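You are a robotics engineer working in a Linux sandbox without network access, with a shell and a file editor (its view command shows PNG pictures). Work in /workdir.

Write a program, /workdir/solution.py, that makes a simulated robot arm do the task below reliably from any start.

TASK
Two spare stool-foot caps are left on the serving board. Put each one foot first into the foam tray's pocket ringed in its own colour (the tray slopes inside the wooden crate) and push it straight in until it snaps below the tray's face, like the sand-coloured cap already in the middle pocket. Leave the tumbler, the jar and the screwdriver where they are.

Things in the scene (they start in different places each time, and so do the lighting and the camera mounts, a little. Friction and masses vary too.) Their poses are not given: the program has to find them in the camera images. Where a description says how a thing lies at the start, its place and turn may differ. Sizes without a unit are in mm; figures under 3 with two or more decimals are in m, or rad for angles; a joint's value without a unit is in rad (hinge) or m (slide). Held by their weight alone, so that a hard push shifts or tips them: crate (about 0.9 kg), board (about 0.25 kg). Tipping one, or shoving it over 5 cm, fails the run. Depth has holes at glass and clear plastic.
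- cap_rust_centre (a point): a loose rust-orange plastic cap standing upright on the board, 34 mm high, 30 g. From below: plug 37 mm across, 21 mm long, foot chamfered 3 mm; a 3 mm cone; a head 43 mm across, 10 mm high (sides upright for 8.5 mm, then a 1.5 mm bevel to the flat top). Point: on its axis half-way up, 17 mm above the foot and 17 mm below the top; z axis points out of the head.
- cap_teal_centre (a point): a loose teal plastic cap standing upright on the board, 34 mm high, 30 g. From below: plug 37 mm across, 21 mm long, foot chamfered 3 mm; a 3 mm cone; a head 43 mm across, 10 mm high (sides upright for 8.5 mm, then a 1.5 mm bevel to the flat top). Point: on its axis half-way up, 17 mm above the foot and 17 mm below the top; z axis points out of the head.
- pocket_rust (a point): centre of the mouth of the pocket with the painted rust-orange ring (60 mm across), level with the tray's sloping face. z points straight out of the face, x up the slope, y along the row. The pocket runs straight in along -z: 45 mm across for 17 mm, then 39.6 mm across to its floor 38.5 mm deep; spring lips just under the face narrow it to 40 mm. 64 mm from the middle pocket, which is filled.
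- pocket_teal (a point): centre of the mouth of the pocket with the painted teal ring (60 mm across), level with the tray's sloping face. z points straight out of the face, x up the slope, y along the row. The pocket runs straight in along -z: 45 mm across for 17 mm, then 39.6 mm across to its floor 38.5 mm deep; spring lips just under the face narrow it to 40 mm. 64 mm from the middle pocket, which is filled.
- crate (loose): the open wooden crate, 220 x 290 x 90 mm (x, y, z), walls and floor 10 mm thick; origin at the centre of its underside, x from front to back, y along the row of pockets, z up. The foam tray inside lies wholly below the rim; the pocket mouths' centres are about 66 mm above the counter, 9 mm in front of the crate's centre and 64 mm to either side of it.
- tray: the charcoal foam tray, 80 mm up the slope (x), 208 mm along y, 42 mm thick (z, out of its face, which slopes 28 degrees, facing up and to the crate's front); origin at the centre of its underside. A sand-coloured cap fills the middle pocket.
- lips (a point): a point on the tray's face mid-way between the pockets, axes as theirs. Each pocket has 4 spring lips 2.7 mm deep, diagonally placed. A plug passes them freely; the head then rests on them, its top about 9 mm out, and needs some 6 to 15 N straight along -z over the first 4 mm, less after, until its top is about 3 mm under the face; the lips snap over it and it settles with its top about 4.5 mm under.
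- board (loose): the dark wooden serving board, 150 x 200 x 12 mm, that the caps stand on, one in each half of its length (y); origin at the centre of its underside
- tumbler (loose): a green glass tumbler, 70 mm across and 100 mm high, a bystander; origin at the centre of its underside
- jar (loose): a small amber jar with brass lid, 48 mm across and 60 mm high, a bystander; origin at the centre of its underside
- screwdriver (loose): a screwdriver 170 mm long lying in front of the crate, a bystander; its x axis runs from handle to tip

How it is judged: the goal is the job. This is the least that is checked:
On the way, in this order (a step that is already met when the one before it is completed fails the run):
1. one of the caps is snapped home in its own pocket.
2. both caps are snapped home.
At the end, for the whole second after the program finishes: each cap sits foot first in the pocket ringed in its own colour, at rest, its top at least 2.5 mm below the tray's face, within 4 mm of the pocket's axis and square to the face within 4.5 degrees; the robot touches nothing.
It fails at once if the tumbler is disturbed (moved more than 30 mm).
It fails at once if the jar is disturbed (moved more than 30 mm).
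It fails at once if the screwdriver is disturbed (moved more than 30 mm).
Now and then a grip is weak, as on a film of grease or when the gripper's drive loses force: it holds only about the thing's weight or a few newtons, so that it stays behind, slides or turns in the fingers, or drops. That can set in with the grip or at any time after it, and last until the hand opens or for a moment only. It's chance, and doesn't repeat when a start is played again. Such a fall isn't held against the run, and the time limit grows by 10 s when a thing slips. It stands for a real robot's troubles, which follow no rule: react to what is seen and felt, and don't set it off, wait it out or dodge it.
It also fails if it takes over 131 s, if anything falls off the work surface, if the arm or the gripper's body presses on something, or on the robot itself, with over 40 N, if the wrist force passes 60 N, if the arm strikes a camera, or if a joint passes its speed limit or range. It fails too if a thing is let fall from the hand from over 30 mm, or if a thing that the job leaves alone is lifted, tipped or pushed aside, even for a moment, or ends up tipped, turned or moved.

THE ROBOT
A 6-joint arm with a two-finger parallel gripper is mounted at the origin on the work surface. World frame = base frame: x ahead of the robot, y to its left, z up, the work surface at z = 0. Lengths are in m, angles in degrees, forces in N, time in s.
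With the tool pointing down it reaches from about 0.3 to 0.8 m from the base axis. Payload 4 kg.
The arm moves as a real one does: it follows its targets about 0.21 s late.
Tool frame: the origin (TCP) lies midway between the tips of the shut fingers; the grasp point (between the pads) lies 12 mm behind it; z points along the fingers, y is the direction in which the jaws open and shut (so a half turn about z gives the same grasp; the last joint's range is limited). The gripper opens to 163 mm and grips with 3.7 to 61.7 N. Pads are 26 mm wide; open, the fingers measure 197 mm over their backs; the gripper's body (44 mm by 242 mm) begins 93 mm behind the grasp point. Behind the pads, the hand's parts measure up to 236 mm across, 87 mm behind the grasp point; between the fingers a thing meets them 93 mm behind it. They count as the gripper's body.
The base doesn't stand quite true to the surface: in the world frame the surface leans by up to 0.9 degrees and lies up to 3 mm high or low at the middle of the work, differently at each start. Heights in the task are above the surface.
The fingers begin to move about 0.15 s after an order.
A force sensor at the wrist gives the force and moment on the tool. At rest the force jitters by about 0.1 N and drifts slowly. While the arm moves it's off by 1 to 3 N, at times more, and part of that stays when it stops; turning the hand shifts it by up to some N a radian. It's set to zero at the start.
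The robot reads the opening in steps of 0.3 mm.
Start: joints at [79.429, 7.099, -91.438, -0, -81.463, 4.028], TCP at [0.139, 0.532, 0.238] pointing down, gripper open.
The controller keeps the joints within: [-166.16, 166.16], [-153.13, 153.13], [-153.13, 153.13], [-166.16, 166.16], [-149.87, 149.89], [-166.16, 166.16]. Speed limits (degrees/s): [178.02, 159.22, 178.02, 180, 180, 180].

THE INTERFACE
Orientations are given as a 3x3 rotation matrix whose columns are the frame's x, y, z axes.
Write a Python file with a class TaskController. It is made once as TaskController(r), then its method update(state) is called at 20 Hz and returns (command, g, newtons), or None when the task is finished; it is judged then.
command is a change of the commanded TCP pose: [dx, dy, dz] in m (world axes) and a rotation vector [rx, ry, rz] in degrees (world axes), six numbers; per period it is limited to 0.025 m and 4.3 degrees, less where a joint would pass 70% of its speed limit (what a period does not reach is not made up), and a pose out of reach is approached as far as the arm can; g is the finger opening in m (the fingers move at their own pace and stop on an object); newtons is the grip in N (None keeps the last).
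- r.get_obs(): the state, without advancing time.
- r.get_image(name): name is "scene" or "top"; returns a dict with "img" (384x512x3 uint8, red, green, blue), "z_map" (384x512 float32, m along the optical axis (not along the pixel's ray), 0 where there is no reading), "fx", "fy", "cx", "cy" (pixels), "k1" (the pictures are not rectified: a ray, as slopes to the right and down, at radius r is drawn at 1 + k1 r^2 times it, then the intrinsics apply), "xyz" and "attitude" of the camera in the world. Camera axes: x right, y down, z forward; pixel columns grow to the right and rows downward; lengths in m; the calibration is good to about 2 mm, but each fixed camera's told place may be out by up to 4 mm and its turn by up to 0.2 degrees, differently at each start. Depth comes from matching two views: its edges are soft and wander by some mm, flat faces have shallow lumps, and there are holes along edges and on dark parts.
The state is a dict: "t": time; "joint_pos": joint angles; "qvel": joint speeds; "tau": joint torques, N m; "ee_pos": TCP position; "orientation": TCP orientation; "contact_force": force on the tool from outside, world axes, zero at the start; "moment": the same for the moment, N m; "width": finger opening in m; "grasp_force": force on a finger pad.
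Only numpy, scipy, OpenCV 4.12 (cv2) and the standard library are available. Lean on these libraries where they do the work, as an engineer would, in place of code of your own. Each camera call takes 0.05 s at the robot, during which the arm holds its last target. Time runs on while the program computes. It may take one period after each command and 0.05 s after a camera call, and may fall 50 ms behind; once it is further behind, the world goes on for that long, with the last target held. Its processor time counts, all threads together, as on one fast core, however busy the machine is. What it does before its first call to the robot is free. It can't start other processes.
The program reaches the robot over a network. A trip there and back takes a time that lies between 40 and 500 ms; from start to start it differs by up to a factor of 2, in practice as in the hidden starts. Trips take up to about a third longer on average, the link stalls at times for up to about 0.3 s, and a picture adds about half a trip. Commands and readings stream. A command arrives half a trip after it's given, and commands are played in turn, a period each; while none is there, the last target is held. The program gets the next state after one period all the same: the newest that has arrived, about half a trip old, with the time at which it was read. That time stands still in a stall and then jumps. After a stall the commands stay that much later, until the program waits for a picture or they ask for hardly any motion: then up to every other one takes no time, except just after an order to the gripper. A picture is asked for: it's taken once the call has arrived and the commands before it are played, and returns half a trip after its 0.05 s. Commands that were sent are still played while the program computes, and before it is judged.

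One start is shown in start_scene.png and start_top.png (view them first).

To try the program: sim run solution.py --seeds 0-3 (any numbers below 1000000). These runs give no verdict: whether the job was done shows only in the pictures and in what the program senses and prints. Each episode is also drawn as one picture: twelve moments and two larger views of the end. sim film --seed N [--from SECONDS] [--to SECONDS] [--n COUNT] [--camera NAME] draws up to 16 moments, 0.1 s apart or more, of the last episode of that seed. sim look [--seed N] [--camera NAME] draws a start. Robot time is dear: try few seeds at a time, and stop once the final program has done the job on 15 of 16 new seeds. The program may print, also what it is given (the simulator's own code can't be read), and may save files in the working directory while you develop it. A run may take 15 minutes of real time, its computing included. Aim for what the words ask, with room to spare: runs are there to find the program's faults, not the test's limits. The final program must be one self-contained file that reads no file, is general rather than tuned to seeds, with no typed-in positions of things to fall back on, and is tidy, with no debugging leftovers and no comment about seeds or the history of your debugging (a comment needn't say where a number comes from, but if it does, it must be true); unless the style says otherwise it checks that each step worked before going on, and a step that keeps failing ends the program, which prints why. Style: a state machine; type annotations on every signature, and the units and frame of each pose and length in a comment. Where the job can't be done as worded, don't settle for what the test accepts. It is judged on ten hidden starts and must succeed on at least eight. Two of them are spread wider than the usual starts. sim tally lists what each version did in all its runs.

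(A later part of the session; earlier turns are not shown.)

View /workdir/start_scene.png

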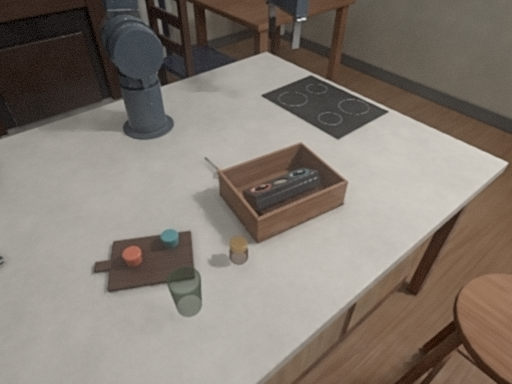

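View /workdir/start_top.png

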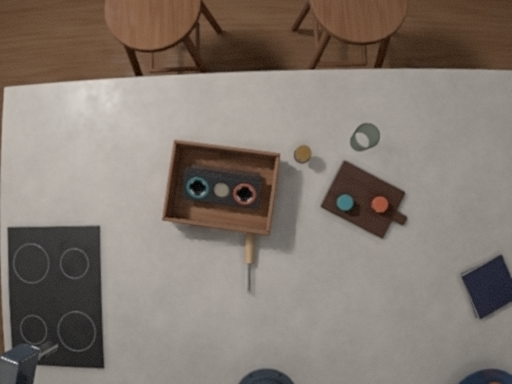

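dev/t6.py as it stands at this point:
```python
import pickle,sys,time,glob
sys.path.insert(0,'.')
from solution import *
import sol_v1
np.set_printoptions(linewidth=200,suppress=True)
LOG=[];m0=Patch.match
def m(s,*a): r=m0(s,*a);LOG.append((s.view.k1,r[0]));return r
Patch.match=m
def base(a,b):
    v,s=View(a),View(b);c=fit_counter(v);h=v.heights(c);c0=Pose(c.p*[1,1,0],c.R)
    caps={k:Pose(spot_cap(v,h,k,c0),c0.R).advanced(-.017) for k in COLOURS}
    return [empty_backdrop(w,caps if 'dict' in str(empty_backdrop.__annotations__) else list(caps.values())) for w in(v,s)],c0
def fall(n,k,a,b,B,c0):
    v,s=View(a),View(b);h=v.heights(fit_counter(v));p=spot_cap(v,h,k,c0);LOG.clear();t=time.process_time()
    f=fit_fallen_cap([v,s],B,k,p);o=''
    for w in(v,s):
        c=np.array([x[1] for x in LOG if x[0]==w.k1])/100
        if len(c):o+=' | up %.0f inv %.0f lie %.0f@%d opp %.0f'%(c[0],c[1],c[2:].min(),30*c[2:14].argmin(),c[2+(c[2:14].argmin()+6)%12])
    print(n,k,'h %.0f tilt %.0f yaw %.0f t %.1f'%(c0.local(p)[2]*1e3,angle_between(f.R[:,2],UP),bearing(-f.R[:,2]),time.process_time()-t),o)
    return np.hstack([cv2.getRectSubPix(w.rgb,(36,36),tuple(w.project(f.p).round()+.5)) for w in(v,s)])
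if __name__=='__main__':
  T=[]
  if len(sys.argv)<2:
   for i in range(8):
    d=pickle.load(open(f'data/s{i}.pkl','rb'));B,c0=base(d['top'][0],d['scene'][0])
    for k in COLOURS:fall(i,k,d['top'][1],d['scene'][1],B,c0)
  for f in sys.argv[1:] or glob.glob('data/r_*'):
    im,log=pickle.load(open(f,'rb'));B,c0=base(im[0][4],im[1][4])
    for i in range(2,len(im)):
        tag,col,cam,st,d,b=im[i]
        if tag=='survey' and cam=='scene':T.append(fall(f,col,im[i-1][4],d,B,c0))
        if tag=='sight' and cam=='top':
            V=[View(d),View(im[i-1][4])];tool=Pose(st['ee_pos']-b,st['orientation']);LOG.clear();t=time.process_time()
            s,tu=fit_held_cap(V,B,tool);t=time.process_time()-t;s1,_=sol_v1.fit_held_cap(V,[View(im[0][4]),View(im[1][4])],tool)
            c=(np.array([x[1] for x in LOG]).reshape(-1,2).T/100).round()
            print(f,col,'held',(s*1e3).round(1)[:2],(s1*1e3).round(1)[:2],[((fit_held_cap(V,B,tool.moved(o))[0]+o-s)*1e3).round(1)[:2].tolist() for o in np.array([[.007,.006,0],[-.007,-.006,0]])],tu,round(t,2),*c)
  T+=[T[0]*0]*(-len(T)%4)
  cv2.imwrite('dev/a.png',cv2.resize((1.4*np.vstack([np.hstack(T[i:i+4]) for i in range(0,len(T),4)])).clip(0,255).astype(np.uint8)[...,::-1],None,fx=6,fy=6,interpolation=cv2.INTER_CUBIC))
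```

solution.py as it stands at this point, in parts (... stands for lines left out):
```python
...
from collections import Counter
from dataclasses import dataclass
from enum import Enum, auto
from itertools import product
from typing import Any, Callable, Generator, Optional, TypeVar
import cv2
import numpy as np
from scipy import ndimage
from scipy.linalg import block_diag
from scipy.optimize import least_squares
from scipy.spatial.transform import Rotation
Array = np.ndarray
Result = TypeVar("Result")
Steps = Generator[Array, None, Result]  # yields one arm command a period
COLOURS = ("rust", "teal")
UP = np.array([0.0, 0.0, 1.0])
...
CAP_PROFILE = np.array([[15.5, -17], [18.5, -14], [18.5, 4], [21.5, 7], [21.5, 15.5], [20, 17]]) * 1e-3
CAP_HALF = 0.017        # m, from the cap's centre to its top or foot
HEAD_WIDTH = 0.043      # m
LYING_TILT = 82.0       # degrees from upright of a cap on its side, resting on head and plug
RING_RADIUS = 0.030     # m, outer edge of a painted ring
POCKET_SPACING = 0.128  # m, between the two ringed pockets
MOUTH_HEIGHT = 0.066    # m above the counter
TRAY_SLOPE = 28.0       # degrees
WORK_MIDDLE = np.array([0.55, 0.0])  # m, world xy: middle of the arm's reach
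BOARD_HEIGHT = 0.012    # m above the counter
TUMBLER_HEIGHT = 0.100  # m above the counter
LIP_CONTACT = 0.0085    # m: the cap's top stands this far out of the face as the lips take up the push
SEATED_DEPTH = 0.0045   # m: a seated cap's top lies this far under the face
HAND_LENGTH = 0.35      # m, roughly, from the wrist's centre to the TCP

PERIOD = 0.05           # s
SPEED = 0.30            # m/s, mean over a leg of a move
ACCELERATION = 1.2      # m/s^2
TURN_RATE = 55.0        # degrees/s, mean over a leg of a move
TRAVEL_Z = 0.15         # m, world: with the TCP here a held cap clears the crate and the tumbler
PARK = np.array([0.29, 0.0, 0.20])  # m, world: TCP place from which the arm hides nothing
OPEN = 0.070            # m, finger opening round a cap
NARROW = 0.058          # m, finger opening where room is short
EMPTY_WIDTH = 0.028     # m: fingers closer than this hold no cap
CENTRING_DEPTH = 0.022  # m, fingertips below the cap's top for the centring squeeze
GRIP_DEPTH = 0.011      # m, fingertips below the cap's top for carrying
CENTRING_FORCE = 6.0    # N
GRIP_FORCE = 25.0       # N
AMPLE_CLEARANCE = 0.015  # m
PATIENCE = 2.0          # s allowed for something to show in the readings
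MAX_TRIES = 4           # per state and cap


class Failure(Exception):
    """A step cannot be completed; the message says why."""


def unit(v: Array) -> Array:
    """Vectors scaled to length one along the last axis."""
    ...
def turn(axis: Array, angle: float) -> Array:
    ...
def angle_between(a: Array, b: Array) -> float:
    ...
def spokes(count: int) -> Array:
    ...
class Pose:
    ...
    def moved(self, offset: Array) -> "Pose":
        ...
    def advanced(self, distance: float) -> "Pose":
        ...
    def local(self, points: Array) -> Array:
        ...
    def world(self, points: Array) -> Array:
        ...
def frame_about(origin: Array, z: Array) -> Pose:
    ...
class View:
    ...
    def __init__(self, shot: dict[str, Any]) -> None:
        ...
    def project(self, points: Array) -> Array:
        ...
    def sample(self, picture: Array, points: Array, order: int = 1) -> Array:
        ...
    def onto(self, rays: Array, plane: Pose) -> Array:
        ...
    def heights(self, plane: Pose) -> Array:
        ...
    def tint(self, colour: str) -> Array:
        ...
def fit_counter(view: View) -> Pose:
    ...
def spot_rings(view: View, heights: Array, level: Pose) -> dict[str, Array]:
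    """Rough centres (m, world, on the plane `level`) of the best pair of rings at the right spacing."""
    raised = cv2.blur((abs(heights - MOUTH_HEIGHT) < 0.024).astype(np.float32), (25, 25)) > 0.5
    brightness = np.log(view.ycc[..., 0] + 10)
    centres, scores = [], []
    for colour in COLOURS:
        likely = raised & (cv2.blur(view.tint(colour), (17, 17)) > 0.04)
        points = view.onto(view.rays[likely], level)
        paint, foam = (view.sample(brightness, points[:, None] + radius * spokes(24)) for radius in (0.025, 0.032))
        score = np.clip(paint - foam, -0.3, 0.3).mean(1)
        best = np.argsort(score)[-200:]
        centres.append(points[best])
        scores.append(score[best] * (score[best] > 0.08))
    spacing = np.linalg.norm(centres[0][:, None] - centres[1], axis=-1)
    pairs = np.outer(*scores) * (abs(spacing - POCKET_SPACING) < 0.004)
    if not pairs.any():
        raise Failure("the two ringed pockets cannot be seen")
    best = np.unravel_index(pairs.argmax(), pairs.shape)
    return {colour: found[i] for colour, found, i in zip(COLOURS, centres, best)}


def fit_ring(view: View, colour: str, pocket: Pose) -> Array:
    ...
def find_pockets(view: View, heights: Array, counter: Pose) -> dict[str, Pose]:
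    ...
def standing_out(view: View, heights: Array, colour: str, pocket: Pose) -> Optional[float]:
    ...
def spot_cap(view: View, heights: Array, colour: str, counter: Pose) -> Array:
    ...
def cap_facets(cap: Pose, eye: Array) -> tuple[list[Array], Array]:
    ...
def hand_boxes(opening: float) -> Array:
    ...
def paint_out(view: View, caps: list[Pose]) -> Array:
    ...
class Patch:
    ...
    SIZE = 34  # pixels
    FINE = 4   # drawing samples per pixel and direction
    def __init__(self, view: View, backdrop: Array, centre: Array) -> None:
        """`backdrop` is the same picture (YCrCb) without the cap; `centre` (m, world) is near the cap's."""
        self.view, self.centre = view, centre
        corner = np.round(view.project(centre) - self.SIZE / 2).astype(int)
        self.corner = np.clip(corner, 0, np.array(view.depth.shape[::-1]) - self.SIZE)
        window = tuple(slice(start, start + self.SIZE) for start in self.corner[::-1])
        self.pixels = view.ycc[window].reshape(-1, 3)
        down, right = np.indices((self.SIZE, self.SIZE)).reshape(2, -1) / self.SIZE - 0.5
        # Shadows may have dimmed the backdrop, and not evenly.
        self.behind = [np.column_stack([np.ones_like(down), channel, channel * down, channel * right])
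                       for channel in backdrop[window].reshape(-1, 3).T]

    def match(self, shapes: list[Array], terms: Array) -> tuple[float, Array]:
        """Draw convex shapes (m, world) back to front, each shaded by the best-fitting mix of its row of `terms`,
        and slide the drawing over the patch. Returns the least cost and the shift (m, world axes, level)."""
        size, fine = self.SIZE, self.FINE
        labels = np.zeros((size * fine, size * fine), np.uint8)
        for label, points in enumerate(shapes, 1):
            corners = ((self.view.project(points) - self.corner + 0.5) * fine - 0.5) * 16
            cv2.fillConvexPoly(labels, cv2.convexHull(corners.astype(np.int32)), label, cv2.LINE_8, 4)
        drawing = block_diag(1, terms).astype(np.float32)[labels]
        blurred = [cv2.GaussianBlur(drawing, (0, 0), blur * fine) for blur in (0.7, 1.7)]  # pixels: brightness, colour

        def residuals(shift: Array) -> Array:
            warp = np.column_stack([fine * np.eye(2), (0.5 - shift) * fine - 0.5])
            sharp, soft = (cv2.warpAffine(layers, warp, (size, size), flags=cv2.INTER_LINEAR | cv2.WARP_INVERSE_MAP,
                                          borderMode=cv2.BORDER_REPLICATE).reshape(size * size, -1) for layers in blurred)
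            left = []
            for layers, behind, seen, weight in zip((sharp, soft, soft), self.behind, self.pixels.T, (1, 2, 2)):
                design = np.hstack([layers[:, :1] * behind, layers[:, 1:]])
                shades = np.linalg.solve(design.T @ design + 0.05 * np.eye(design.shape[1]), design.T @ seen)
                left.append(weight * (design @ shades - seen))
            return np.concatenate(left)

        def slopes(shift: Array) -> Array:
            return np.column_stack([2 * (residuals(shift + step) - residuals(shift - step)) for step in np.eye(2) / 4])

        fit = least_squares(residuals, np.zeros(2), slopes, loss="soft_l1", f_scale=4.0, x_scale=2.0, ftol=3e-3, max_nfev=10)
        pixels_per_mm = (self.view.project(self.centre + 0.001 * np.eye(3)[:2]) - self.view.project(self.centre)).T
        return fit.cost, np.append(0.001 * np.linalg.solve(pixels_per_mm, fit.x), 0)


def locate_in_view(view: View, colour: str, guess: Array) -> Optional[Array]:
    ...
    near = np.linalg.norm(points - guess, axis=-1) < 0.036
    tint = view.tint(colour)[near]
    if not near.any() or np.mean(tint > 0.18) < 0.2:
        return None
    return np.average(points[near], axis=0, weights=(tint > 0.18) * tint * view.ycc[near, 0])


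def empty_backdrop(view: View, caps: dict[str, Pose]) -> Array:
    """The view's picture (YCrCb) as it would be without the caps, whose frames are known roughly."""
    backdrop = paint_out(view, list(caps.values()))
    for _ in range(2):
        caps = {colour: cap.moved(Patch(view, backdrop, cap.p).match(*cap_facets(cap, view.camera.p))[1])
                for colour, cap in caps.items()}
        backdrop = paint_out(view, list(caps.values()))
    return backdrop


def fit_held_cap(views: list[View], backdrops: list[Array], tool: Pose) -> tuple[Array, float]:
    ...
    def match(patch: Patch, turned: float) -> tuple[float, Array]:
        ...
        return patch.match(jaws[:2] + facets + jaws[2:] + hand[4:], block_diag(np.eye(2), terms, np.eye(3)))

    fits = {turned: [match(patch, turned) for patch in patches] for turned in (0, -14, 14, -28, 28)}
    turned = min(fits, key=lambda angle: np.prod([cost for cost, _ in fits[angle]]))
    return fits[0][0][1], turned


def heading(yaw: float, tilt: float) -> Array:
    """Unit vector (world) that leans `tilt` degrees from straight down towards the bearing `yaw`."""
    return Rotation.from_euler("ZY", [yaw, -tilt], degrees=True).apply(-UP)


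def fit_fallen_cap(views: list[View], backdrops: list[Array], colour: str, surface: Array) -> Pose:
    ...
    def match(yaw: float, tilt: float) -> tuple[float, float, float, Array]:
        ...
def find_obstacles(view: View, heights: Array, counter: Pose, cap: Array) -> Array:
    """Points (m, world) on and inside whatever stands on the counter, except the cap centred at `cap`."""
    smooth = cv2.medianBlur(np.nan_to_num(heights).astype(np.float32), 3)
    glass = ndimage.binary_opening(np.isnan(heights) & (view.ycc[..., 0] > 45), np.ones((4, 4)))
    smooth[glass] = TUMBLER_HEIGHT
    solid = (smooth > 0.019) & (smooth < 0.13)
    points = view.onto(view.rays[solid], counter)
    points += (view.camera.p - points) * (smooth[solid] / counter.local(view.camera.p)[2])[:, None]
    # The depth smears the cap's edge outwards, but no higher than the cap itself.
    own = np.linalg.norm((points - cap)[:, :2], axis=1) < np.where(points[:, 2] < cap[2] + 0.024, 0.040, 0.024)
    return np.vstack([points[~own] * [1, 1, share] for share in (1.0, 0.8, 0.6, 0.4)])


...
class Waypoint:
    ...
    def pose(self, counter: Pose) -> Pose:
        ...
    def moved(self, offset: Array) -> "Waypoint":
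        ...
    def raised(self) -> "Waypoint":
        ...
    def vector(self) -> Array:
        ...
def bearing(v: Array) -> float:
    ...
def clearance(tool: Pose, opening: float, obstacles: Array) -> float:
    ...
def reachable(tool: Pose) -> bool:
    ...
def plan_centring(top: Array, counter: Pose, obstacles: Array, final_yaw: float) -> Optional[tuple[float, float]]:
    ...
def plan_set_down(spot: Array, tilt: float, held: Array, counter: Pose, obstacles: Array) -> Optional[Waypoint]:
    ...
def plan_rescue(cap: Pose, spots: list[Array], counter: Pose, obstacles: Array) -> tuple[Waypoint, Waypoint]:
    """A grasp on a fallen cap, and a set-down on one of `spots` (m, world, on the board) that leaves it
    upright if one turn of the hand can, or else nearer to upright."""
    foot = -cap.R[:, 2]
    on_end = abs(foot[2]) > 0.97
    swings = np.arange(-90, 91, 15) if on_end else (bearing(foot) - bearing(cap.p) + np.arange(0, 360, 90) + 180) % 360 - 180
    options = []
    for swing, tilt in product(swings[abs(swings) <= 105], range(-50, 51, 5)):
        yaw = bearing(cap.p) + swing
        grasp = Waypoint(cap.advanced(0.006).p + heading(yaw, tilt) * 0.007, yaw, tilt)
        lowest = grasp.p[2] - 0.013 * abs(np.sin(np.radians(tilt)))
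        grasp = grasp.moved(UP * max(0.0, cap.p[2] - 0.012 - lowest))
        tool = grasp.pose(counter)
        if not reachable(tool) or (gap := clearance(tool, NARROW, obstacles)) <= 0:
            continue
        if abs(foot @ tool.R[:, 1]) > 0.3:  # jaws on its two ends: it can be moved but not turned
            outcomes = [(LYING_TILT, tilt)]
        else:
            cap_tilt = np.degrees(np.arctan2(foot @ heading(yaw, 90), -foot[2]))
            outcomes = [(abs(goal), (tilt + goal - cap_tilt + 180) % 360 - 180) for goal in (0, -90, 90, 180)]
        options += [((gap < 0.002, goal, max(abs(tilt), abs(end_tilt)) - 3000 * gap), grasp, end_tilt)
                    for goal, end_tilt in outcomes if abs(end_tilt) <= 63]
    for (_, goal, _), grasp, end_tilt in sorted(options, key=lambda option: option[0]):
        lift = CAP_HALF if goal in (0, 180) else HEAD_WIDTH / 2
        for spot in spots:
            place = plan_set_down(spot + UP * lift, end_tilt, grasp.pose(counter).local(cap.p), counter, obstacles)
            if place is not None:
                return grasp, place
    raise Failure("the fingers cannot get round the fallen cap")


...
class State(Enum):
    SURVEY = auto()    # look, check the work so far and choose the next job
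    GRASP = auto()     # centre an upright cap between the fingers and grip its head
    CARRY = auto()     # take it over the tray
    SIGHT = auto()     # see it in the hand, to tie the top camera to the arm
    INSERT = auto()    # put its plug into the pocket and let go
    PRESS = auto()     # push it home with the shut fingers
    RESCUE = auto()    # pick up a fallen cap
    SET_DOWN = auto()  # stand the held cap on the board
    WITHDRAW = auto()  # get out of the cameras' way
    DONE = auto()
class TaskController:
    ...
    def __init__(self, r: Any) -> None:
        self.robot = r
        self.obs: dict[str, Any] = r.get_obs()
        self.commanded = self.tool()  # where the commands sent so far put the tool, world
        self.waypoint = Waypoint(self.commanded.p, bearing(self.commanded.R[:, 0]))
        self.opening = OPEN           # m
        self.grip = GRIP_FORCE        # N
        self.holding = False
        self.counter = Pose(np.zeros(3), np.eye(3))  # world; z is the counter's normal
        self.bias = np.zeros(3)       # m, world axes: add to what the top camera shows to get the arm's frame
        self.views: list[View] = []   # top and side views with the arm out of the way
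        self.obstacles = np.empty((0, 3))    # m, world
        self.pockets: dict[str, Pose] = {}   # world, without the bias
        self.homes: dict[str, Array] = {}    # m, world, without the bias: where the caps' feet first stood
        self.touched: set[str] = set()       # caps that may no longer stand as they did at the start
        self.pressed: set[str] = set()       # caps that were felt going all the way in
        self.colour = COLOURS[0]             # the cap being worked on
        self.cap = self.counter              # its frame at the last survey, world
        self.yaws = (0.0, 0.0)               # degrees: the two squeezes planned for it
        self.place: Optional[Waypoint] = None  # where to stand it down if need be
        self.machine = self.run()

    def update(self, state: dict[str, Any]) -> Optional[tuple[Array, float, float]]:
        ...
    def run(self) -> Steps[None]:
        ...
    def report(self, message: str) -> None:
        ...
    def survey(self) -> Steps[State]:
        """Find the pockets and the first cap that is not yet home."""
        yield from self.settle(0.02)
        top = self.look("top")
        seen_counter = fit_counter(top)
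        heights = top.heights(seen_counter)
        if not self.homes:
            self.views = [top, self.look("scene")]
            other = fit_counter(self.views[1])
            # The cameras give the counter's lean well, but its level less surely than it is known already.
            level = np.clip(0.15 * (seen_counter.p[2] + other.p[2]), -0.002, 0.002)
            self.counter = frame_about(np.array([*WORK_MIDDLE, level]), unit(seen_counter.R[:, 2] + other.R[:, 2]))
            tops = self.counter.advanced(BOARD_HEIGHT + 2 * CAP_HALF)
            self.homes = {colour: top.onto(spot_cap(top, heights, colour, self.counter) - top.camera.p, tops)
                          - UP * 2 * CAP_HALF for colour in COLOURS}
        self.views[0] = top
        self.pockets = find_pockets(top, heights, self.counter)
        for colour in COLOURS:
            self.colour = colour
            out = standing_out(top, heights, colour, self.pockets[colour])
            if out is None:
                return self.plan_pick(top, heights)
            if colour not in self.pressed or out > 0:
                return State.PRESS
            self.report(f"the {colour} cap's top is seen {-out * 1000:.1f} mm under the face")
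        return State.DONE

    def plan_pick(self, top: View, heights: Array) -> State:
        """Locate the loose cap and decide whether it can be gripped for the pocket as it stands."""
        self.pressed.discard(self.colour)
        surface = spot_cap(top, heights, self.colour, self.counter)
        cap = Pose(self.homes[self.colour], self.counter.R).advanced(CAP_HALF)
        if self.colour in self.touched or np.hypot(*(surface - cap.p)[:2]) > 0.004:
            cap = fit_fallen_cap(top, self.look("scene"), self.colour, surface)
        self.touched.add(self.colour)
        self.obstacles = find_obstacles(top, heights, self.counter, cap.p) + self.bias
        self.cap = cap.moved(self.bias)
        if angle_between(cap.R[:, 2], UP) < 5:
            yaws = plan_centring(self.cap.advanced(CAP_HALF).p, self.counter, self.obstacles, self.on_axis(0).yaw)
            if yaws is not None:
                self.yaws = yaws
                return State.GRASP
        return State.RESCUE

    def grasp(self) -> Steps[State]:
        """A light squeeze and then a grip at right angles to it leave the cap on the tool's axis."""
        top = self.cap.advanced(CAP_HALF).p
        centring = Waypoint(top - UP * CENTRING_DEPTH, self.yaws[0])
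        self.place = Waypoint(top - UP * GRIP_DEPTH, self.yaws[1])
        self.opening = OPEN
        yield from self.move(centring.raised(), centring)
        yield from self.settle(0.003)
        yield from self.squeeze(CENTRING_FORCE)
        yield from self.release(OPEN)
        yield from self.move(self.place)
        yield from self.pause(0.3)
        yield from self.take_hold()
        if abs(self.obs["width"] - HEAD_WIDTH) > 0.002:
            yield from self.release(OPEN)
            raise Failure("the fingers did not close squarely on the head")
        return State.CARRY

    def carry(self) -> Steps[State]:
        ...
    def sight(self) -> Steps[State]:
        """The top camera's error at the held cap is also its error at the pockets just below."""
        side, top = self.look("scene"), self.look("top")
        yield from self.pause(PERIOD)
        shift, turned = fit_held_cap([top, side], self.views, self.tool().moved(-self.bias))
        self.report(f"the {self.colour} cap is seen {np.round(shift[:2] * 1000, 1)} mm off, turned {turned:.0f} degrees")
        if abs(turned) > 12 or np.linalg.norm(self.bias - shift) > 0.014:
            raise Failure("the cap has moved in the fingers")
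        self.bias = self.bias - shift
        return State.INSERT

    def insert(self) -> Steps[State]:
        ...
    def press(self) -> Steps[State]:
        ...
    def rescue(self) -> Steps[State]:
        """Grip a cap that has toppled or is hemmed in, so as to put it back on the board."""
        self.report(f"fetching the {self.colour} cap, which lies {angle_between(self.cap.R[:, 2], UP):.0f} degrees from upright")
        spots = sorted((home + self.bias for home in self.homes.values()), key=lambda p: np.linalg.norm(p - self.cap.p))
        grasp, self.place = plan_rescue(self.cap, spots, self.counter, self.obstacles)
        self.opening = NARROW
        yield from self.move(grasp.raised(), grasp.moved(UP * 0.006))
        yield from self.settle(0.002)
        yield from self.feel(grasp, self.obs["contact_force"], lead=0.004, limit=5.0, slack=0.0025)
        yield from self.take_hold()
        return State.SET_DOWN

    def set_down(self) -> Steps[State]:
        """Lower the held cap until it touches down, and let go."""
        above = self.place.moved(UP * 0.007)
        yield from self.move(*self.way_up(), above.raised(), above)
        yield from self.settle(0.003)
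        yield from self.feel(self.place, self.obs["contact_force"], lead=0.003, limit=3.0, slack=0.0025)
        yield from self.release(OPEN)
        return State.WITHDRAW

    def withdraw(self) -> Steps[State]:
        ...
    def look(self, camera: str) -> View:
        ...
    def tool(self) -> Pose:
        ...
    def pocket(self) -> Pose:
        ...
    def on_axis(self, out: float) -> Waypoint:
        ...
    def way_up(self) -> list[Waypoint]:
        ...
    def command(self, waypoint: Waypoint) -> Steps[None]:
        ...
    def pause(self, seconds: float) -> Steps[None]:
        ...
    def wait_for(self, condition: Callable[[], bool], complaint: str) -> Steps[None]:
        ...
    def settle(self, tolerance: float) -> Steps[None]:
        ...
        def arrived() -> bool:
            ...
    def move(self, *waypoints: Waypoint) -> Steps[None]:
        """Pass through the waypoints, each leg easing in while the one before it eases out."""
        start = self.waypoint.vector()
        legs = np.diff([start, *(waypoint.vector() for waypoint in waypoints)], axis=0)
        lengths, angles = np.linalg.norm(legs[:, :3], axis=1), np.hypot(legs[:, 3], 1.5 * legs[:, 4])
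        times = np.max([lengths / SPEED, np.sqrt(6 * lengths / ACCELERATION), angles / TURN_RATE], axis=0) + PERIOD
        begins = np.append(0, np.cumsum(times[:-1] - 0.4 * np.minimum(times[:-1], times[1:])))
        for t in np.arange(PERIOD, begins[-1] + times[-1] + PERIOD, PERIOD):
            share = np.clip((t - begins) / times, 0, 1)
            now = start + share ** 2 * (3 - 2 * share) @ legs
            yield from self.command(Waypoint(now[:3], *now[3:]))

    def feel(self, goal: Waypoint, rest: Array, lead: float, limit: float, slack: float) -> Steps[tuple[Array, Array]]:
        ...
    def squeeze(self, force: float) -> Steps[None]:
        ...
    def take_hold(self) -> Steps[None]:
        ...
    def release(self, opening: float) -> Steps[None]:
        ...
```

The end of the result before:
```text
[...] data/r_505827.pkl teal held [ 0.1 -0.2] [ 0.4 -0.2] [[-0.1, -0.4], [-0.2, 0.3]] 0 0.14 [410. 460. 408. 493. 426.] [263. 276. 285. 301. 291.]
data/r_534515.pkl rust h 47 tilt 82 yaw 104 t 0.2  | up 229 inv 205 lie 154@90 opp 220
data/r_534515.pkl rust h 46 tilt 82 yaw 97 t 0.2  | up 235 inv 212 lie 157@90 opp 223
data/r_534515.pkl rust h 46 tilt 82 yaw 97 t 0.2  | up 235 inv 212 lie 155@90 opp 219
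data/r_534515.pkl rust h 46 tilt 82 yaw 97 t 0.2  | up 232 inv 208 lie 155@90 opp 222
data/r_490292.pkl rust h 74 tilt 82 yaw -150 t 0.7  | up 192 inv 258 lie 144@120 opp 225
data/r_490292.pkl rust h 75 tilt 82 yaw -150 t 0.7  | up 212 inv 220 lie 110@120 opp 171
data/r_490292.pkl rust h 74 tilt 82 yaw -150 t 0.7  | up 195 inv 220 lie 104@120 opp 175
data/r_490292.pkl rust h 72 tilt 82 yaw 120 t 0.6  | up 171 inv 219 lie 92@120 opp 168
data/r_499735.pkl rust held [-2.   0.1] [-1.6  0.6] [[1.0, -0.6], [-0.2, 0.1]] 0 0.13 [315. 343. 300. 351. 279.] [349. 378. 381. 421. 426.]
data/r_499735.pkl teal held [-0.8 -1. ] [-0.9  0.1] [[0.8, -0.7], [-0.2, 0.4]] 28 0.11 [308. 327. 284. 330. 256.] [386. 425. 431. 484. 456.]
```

```bash
cd /workdir; cat > dev/ed.py <<'E'
s=open('/workdir/solution.py').read()
def sub(a,b,new):
    global s
    i=s.index(a); j=s.index(b,i); s=s[:i]+new+s[j:]
def rep(a,b):
    global s
    assert a in s,a
    s=s.replace(a,b)
def save(): open('/workdir/solution.py','w').write(s)
E
cd dev; python3 - <<'E'
from ed import *
rep('''        # Shadows may have dimmed the backdrop, and not evenly.
        self.behind = [np.column_stack([np.ones_like(down), channel, channel * down, channel * right])
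''','''        self.ramps = np.column_stack([down, right])  # shadows dim things unevenly
        self.behind = [np.column_stack([np.ones_like(channel), channel, channel[:, None] * self.ramps])
''')
rep('terms: Array) -> tuple[float, Array]:\n        """Draw','terms: Array, shadowed: bool = False) -> tuple[float, Array]:\n        """Draw')
rep('''        and slide the drawing over the patch. Returns the least cost and the shift (m, world axes, level)."""''',
'''        and slide the drawing over the patch; if `shadowed`, the mix may vary across the patch.
        Returns the least cost and its shift (m, world axes, level)."""''')
rep('''                shades = np.linalg''','''                if shadowed:
                    design = np.hstack([design, *(layers[:, 1:] * ramp[:, None] for ramp in self.ramps.T)])
                shades = np.linalg''')
sub('def empty_backdrop','def heading','''def empty_backdrop(view: View, caps: list[Pose]) -> Array:
    """The view's picture (YCrCb) as it would be without the caps, whose frames are known roughly."""
    backdrop = paint_out(view, caps)
    for _ in range(2):
        caps = [cap.moved(Patch(view, backdrop, cap.p).match(*cap_facets(cap, view.camera.p))[1]) for cap in caps]
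        backdrop = paint_out(view, caps)
    return backdrop


def match_held_cap(view: View, backdrop: Array, tool: Pose, turned: float) -> tuple[float, Array]:
    """Match a drawing of the hand at `tool` holding a cap that has turned by `turned` degrees between the pads.
    Returns the cost, and where the view shows them less where they were drawn (m, world axes, level)."""
    eye = view.camera.p
    signs = np.array(list(product((-1, 1), repeat=3)))
    hand = [tool.world(centre + signs * half) for centre, half in hand_boxes(HEAD_WIDTH)[:5]]
    jaws = hand[:4] if tool.local(eye)[1] > 0 else hand[3::-1]  # far side first
    pivot = 0.006  # m below the cap's top: the middle of the head's gripped sides
    axis = -turn(tool.R[:, 1], turned) @ tool.R[:, 2]
    cap = frame_about(tool.advanced(pivot - GRIP_DEPTH).p, axis).advanced(pivot - CAP_HALF)
    facets, terms = cap_facets(cap, eye)
    shapes = jaws[:2] + facets + jaws[2:] + hand[4:]
    return Patch(view, backdrop, cap.p).match(shapes, block_diag(np.eye(2), terms[:, :4], np.eye(3)), shadowed=True)


''')
rep('''        self.views: list[View] = []   # top and side views with the arm out of the way''','''        self.backdrops: list[Array] = []     # the top and scene pictures without arm or caps''')
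rep('''        self.colour = COLOURS[0]  ''','''        self.suspected: set[str] = set()     # caps that were put back because they looked askew in the hand
        self.colour = COLOURS[0]  ''')
sub('        if not self.homes:','        for colour in COLOURS:\n            self.colour','''        if not self.homes:
            self.take_stock(top, heights, seen_counter)
        self.pockets = find_pockets(top, heights, self.counter)
''')
sub('    def plan_pick','        self.touched.add','''    def take_stock(self, top: View, heights: Array, seen_counter: Pose) -> None:
        """Note the counter's plane, where the caps stand, and what lies behind them."""
        side = self.look("scene")
        other = fit_counter(side)
        # The cameras give the counter's lean well, but its level less surely than it is known already.
        level = np.clip(0.15 * (seen_counter.p[2] + other.p[2]), -0.002, 0.002)
        self.counter = frame_about(np.array([*WORK_MIDDLE, level]), unit(seen_counter.R[:, 2] + other.R[:, 2]))
        tops = self.counter.advanced(BOARD_HEIGHT + 2 * CAP_HALF)
        rays = [spot_cap(top, heights, colour, self.counter) - top.camera.p for colour in COLOURS]
        caps = [Pose(top.onto(ray, tops), tops.R).advanced(-CAP_HALF) for ray in rays]
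        self.backdrops = [empty_backdrop(view, caps) for view in (top, side)]
        self.homes = dict(zip(COLOURS, caps))

    def find_at_rest(self, surface: Array) -> tuple[Pose, View, Array]:
        """Watch the cap last seen at `surface` (m, world) until it has stopped rolling.
        Returns its frame, and the last top view with its heights."""
        for _ in range(MAX_LOOKS):
            side, top = self.look("scene"), self.look("top")
            heights = top.heights(fit_counter(top))
            before, surface = surface, spot_cap(top, heights, self.colour, self.counter)
            if np.hypot(*(surface - before)[:2]) < 0.002:
                return fit_fallen_cap([top, side], self.backdrops, self.colour, surface), top, heights
        raise Failure(f"the {self.colour} cap does not come to rest")

    def plan_pick(self, top: View, heights: Array) -> State:
        """Locate the loose cap and decide whether it can be gripped for the pocket as it stands."""
        self.pressed.discard(self.colour)
        surface = spot_cap(top, heights, self.colour, self.counter)
        cap = self.homes[self.colour]
        if self.colour in self.touched or np.hypot(*(surface - cap.p)[:2]) > 0.004:
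            cap, top, heights = self.find_at_rest(surface)
''')
rep('''self.homes: dict[str, Array] = {}    # m, world, without the bias: where the caps' feet first stood''','''self.homes: dict[str, Pose] = {}     # the caps' frames at the start, world, without the bias''')
sub('        shift, turned = fit_held_cap','        self.bias = self.bias - shift','''        tool = self.tool().moved(-self.bias)
        straight, *askew = (match_held_cap(side, self.backdrops[1], tool, turned)[0] for turned in (0, -28, 28))
        # A cap that looks askew again after a fresh grip is left to the force guard of the insertion.
        if min(askew) < 0.96 * straight and self.colour not in self.suspected:
            self.suspected.add(self.colour)
            raise Failure("the cap has turned in the fingers")
        shift = match_held_cap(top, self.backdrops[0], tool, 0)[1]
        self.report(f"the held {self.colour} cap is seen {np.round(shift[:2] * 1000, 1)} mm off")
        if np.linalg.norm(self.bias - shift) > 0.016:
            raise Failure("the cap is not seen where the hand should hold it")
''')
rep('''        spots = sorted((home + self.bias for home in self.homes.values()), key=lambda p: np.linalg.norm(p - self.cap.p))
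''','''        spots = [home.advanced(-CAP_HALF).p + self.bias for home in self.homes.values()]
        spots = [spot for spot in spots if np.linalg.norm((self.obstacles - spot)[:, :2], axis=1).min() > 0.03]
''')
sub('        above = self.place.moved','        yield from self.release(OPEN)','''        above = self.place.moved(UP * 0.012)
        yield from self.move(*self.way_up(), above.raised(), above)
        yield from self.settle(0.004)
        yield from self.feel(self.place, self.obs["contact_force"], lead=0.004, limit=4.0, slack=0.0025)
''')
rep('''SPEED = 0.30            # m/s, mean over a leg of a move
''','''SPEED = 0.30            # m/s, mean over a leg of a move
CARRY_SPEED = 0.16      # m/s, the same with a cap in the hand
''')
rep('TRAVEL_Z = 0.15 ','TRAVEL_Z = 0.14 ')
rep('''        times = np.max([lengths / SPEED,''','''        speed = CARRY_SPEED if self.holding else SPEED
        times = np.max([lengths / speed,''')
rep('''# per state and cap
''','''# per state and cap
MAX_LOOKS = 6           # pairs of pictures to wait for a rolling cap
''')
rep('smooth > 0.019','smooth > 0.021')
rep('''    swings = np.arange(-90, 91, 15) if on_end else (bearing(foot) - bearing(cap.p) + np.arange(0, 360, 90) + 180) % 360 - 180
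''','''    swings = (bearing(foot) - bearing(cap.p) + np.arange(0, 360, 15) + 180) % 360 - 180
''')
rep('    on_end = abs(foot[2]) > 0.97\n','')
sub('    for swing, tilt in product(swings','        else:\n            cap_tilt','''    for swing, tilt in product(swings[abs(swings) <= 105], range(-45, 46, 9)):
        yaw = bearing(cap.p) + swing
        square = abs(foot @ heading(yaw + 90, 90)) < 0.1  # the jaws close across the head
        grasp = Waypoint(cap.advanced(0.006 * square).p + heading(yaw, tilt) * 0.007, yaw, tilt)
        lowest = grasp.p[2] - 0.013 * abs(np.sin(np.radians(tilt)))  # m, world: z of the fingertips' lower corners
        grasp = grasp.moved(UP * max(0.0, cap.p[2] - 0.011 - lowest))
        tool = grasp.pose(counter)
        if (tilt and not square) or not reachable(tool) or (gap := clearance(tool, NARROW, obstacles)) <= 0:
            continue
        if not square:  # the cap can be taken out into the open, but not turned
            outcomes = [(90, 0)]
''')
save()
E
cd ..; python3 - <<'E'
s=open('dev/t6.py').read()
a=s.index("            s,tu=fit_held_cap");b=s.index("  T+=[T[0]")
s=s[:a]+'''            s=match_held_cap(V[0],B[0],tool,0)[1];c=np.array([match_held_cap(V[1],B[1],tool,a)[0] for a in(0,-28,28)]);t=time.process_time()-t;s1,_=sol_v1.fit_held_cap(V,[View(im[0][4]),View(im[1][4])],tool)
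            print(f,col,'held',(s*1e3).round(1)[:2],(s1*1e3).round(1)[:2],[((match_held_cap(V[0],B[0],tool.moved(o),0)[1]+o-s)*1e3).round(1)[:2].tolist() for o in np.array([[.007,.006,0],[-.007,-.006,0]])],round(t,2),(c/c[0]).round(2))
'''+s[b:]
s=s.replace("T.append(fall(f,col,im[i-1][4],d,B,c0))","T.append(fall(f,col,im[i+1 if i+1<len(im) and im[i+1][3]['t']==st['t'] else i-1][4],d,B,c0))")
open('dev/t6.py','w').write(s)
E
OMP_NUM_THREADS=1 python3 dev/t6.py | grep held; mkdir -p data/old; mv data/r_* data/old
(cat solution.py dev/logtail.py dev/drop.py; echo "TIMES=[9,14,22,30]") > dev/rund.py; sim run dev/rund.py --seeds 10-13
```

```text
seed 10: ran (110.8 s, 1.91 s of it while the program computed)
  peaks (forces smoothed over 0.04 s; joint_speed as a share of its limit): {'wrist_N': 13.74, 'joint_speed': 0.63}
  printed:
    [survey 0.0] [grasp 0.0] [carry 10.2] DROP 14
      11.8 s  CARRY failed: the cap slipped out of the fingers
    [withdraw 11.8] [survey 13.2] [rescue 13.7]   13.7 s  fetching the rust cap, which lies 180 degrees from upright
    [set_down 21.1] [withdraw 28.6] [survey 31.4] [rescue 31.6]   31.6 s  fetching the rust cap, which lies 82 degrees from upright
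    [set_down 39.4] [withdraw 46.1] [survey 48.3] [grasp 48.6] [carry 57.7] [sight 63.0]   64.0 s  the held rust cap is seen [-0.1 -1.5] mm off
    [insert 64.0] [press 69.2]   76.1 s  pushed the rust cap 3.7 mm under the face; the lips took 10 N
    [withdraw 76.1] [survey 77.9]   78.2 s  the rust cap's top is seen 4.4 mm under the face
    [grasp 78.2] [carry 85.9] [sight 90.5]   91.6 s  the held teal cap is seen [-0. -0.] mm off
    [insert 91.6] [press 96.7]  106.4 s  pushed the teal cap 3.8 mm under the face; the lips took 10 N
    [withdraw 106.4] [survey 108.4]  108.7 s  the rust cap's top is seen 4.6 mm under the face
     108.7 s  the teal cap's top is seen 3.8 mm under the face
     108.7 s  both caps are home
    data/r_538737.pkl
seed 11: ran (99.02 s, 1.32 s of it while the program computed)
  peaks (forces smoothed over 0.04 s; joint_speed as a share of its limit): {'wrist_N': 9.06, 'joint_speed': 0.64}
  printed:
    [survey 0.0] [grasp 0.0] [carry 10.8] DROP 9
      12.2 s  CARRY failed: the cap slipped out of the fingers
    [withdraw 12.2] [survey 13.7] [rescue 14.1]   14.1 s  fetching the rust cap, which lies 82 degrees from upright
    [set_down 21.9] [withdraw 28.7] [survey 31.1] [grasp 31.5] [carry 41.7] [sight 47.3]   48.4 s  the held rust cap is seen [-5.2 -1.1] mm off
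    [insert 48.4] [press 53.6]   63.8 s  pushed the rust cap 3.7 mm under the face; the lips took 9 N
    [withdraw 63.8] [survey 65.8]   66.2 s  the rust cap's top is seen 3.5 mm under the face
    [grasp 66.2] [carry 74.0] [sight 79.0]   80.1 s  the held teal cap is seen [-0.2 -0.3] mm off
    [insert 80.1] [press 85.4]   94.4 s  pushed the teal cap 3.8 mm under the face; the lips took 10 N
    [withdraw 94.4] [survey 96.5]   96.9 s  the rust cap's top is seen 3.6 mm under the face
      96.9 s  the teal cap's top is seen 5.3 mm under the face
      96.9 s  both caps are home
    data/r_490292.pkl
seed 12: stopped at 131.01 s: out of time (131.01 s, 2.56 s of it while the program computed)
  peaks (forces smoothed over 0.04 s; joint_speed as a share of its limit): {'wrist_N': 22.25, 'joint_speed': 0.6}
  printed:
    [survey 0.0] [grasp 0.0] [carry 10.7] DROP 22
      13.0 s  CARRY failed: the cap slipped out of the fingers
    [withdraw 13.0] [survey 14.2] [rescue 14.8]   14.8 s  fetching the rust cap, which lies 82 degrees from upright
    [set_down 23.2] [withdraw 29.9] [survey 31.7] [rescue 32.2]   32.2 s  fetching the rust cap, which lies 82 degrees from upright
    [set_down 40.8] [withdraw 47.9] [survey 49.7] [grasp 50.2] [carry 60.1] [sight 64.6]   66.0 s  the held rust cap is seen [-0.3  1.2] mm off
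    [insert 66.0] [press 72.2]   80.0 s  pushed the rust cap 3.8 mm under the face; the lips took 9 N
    [withdraw 80.0] [survey 81.8]   82.3 s  the rust cap's top is seen 4.8 mm under the face
    [rescue 82.3]   82.3 s  fetching the teal cap, which lies 82 degrees from upright
    [set_down 90.1] [withdraw 98.0] [survey 100.8]  101.2 s  the rust cap's top is seen 4.9 mm under the face
    [grasp 101.2] [carry 111.0] [sight 115.2]  116.6 s  the held teal cap is seen [-0.2  0.2] mm off
    [insert 116.6] [press 122.2] data/r_498046.pkl
seed 13: ran (100.11 s, 1.2 s of it while the program computed)
  peaks (forces smoothed over 0.04 s; joint_speed as a share of its limit): {'wrist_N': 10.15, 'joint_speed': 0.65}
  printed:
    [survey 0.0] [grasp 0.0] [carry 10.5] DROP 30
      13.1 s  CARRY failed: the cap slipped out of the fingers
    [withdraw 13.1] [survey 14.3] [rescue 14.8]   14.8 s  fetching the rust cap, which lies 82 degrees from upright
    [set_down 23.3] [withdraw 30.4] [survey 32.9] [grasp 33.3] [carry 42.9] [sight 47.9]   49.2 s  the held rust cap is seen [1.1 1.2] mm off
    [insert 49.2] [press 54.7]   63.6 s  pushed the rust cap 3.9 mm under the face; the lips took 7 N
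    [withdraw 63.6] [survey 65.5]   66.1 s  the rust cap's top is seen 4.0 mm under the face
    [grasp 66.1] [carry 74.1] [sight 78.4]   79.7 s  the held teal cap is seen [0.1 0.1] mm off
    [insert 79.7] [press 85.2]   95.5 s  pushed the teal cap 3.8 mm under the face; the lips took 7 N
    [withdraw 95.5] [survey 97.5]   97.9 s  the rust cap's top is seen 3.7 mm under the face
      97.9 s  the teal cap's top is seen 4.7 mm under the face
      97.9 s  both caps are home
    data/r_534515.pkl
seed 10 drawn, picture: /workdir/pics/film_22_10.png
seed 11 drawn, picture: /workdir/pics/film_22_11.png
seed 12 drawn, picture: /workdir/pics/film_22_12.png
seed 13 drawn, picture: /workdir/pics/film_22_13.png
4 run
Traceback (most recent call last):
  File "/workdir/dev/t6.py", line 34, in <module>
    s=match_held_cap(V[0],B[0],tool,0)[1];c=np.array([match_held_cap(V[1],B[1],tool,a)[0] for a in(0,-28,28)]);t=time.process_time()-t;s1,_=sol_v1.fit_held_cap(V,[View(im[0][4]),View(im[1][4])],tool)
      ~~~~~~~~~~~~~~^^^^^^^^^^^^^^^^^^
  File "/workdir/solution.py", line 373, in match_held_cap
    return Patch(view, backdrop, cap.p).match(shapes, block_diag(np.eye(2), terms[:, :4], np.eye(3)), shadowed=True)
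           ~~~~~~~~~~~~~~~~~~~~~~~~~~~~~~~~~~^^^^^^^^^^^^^^^^^^^^^^^^^^^^^^^^^^^^^^^^^^^^^^^^^^^^^^^^^^^^^^^^^^^^^^^
TypeError: m() got an unexpected keyword argument 'shadowed'
```

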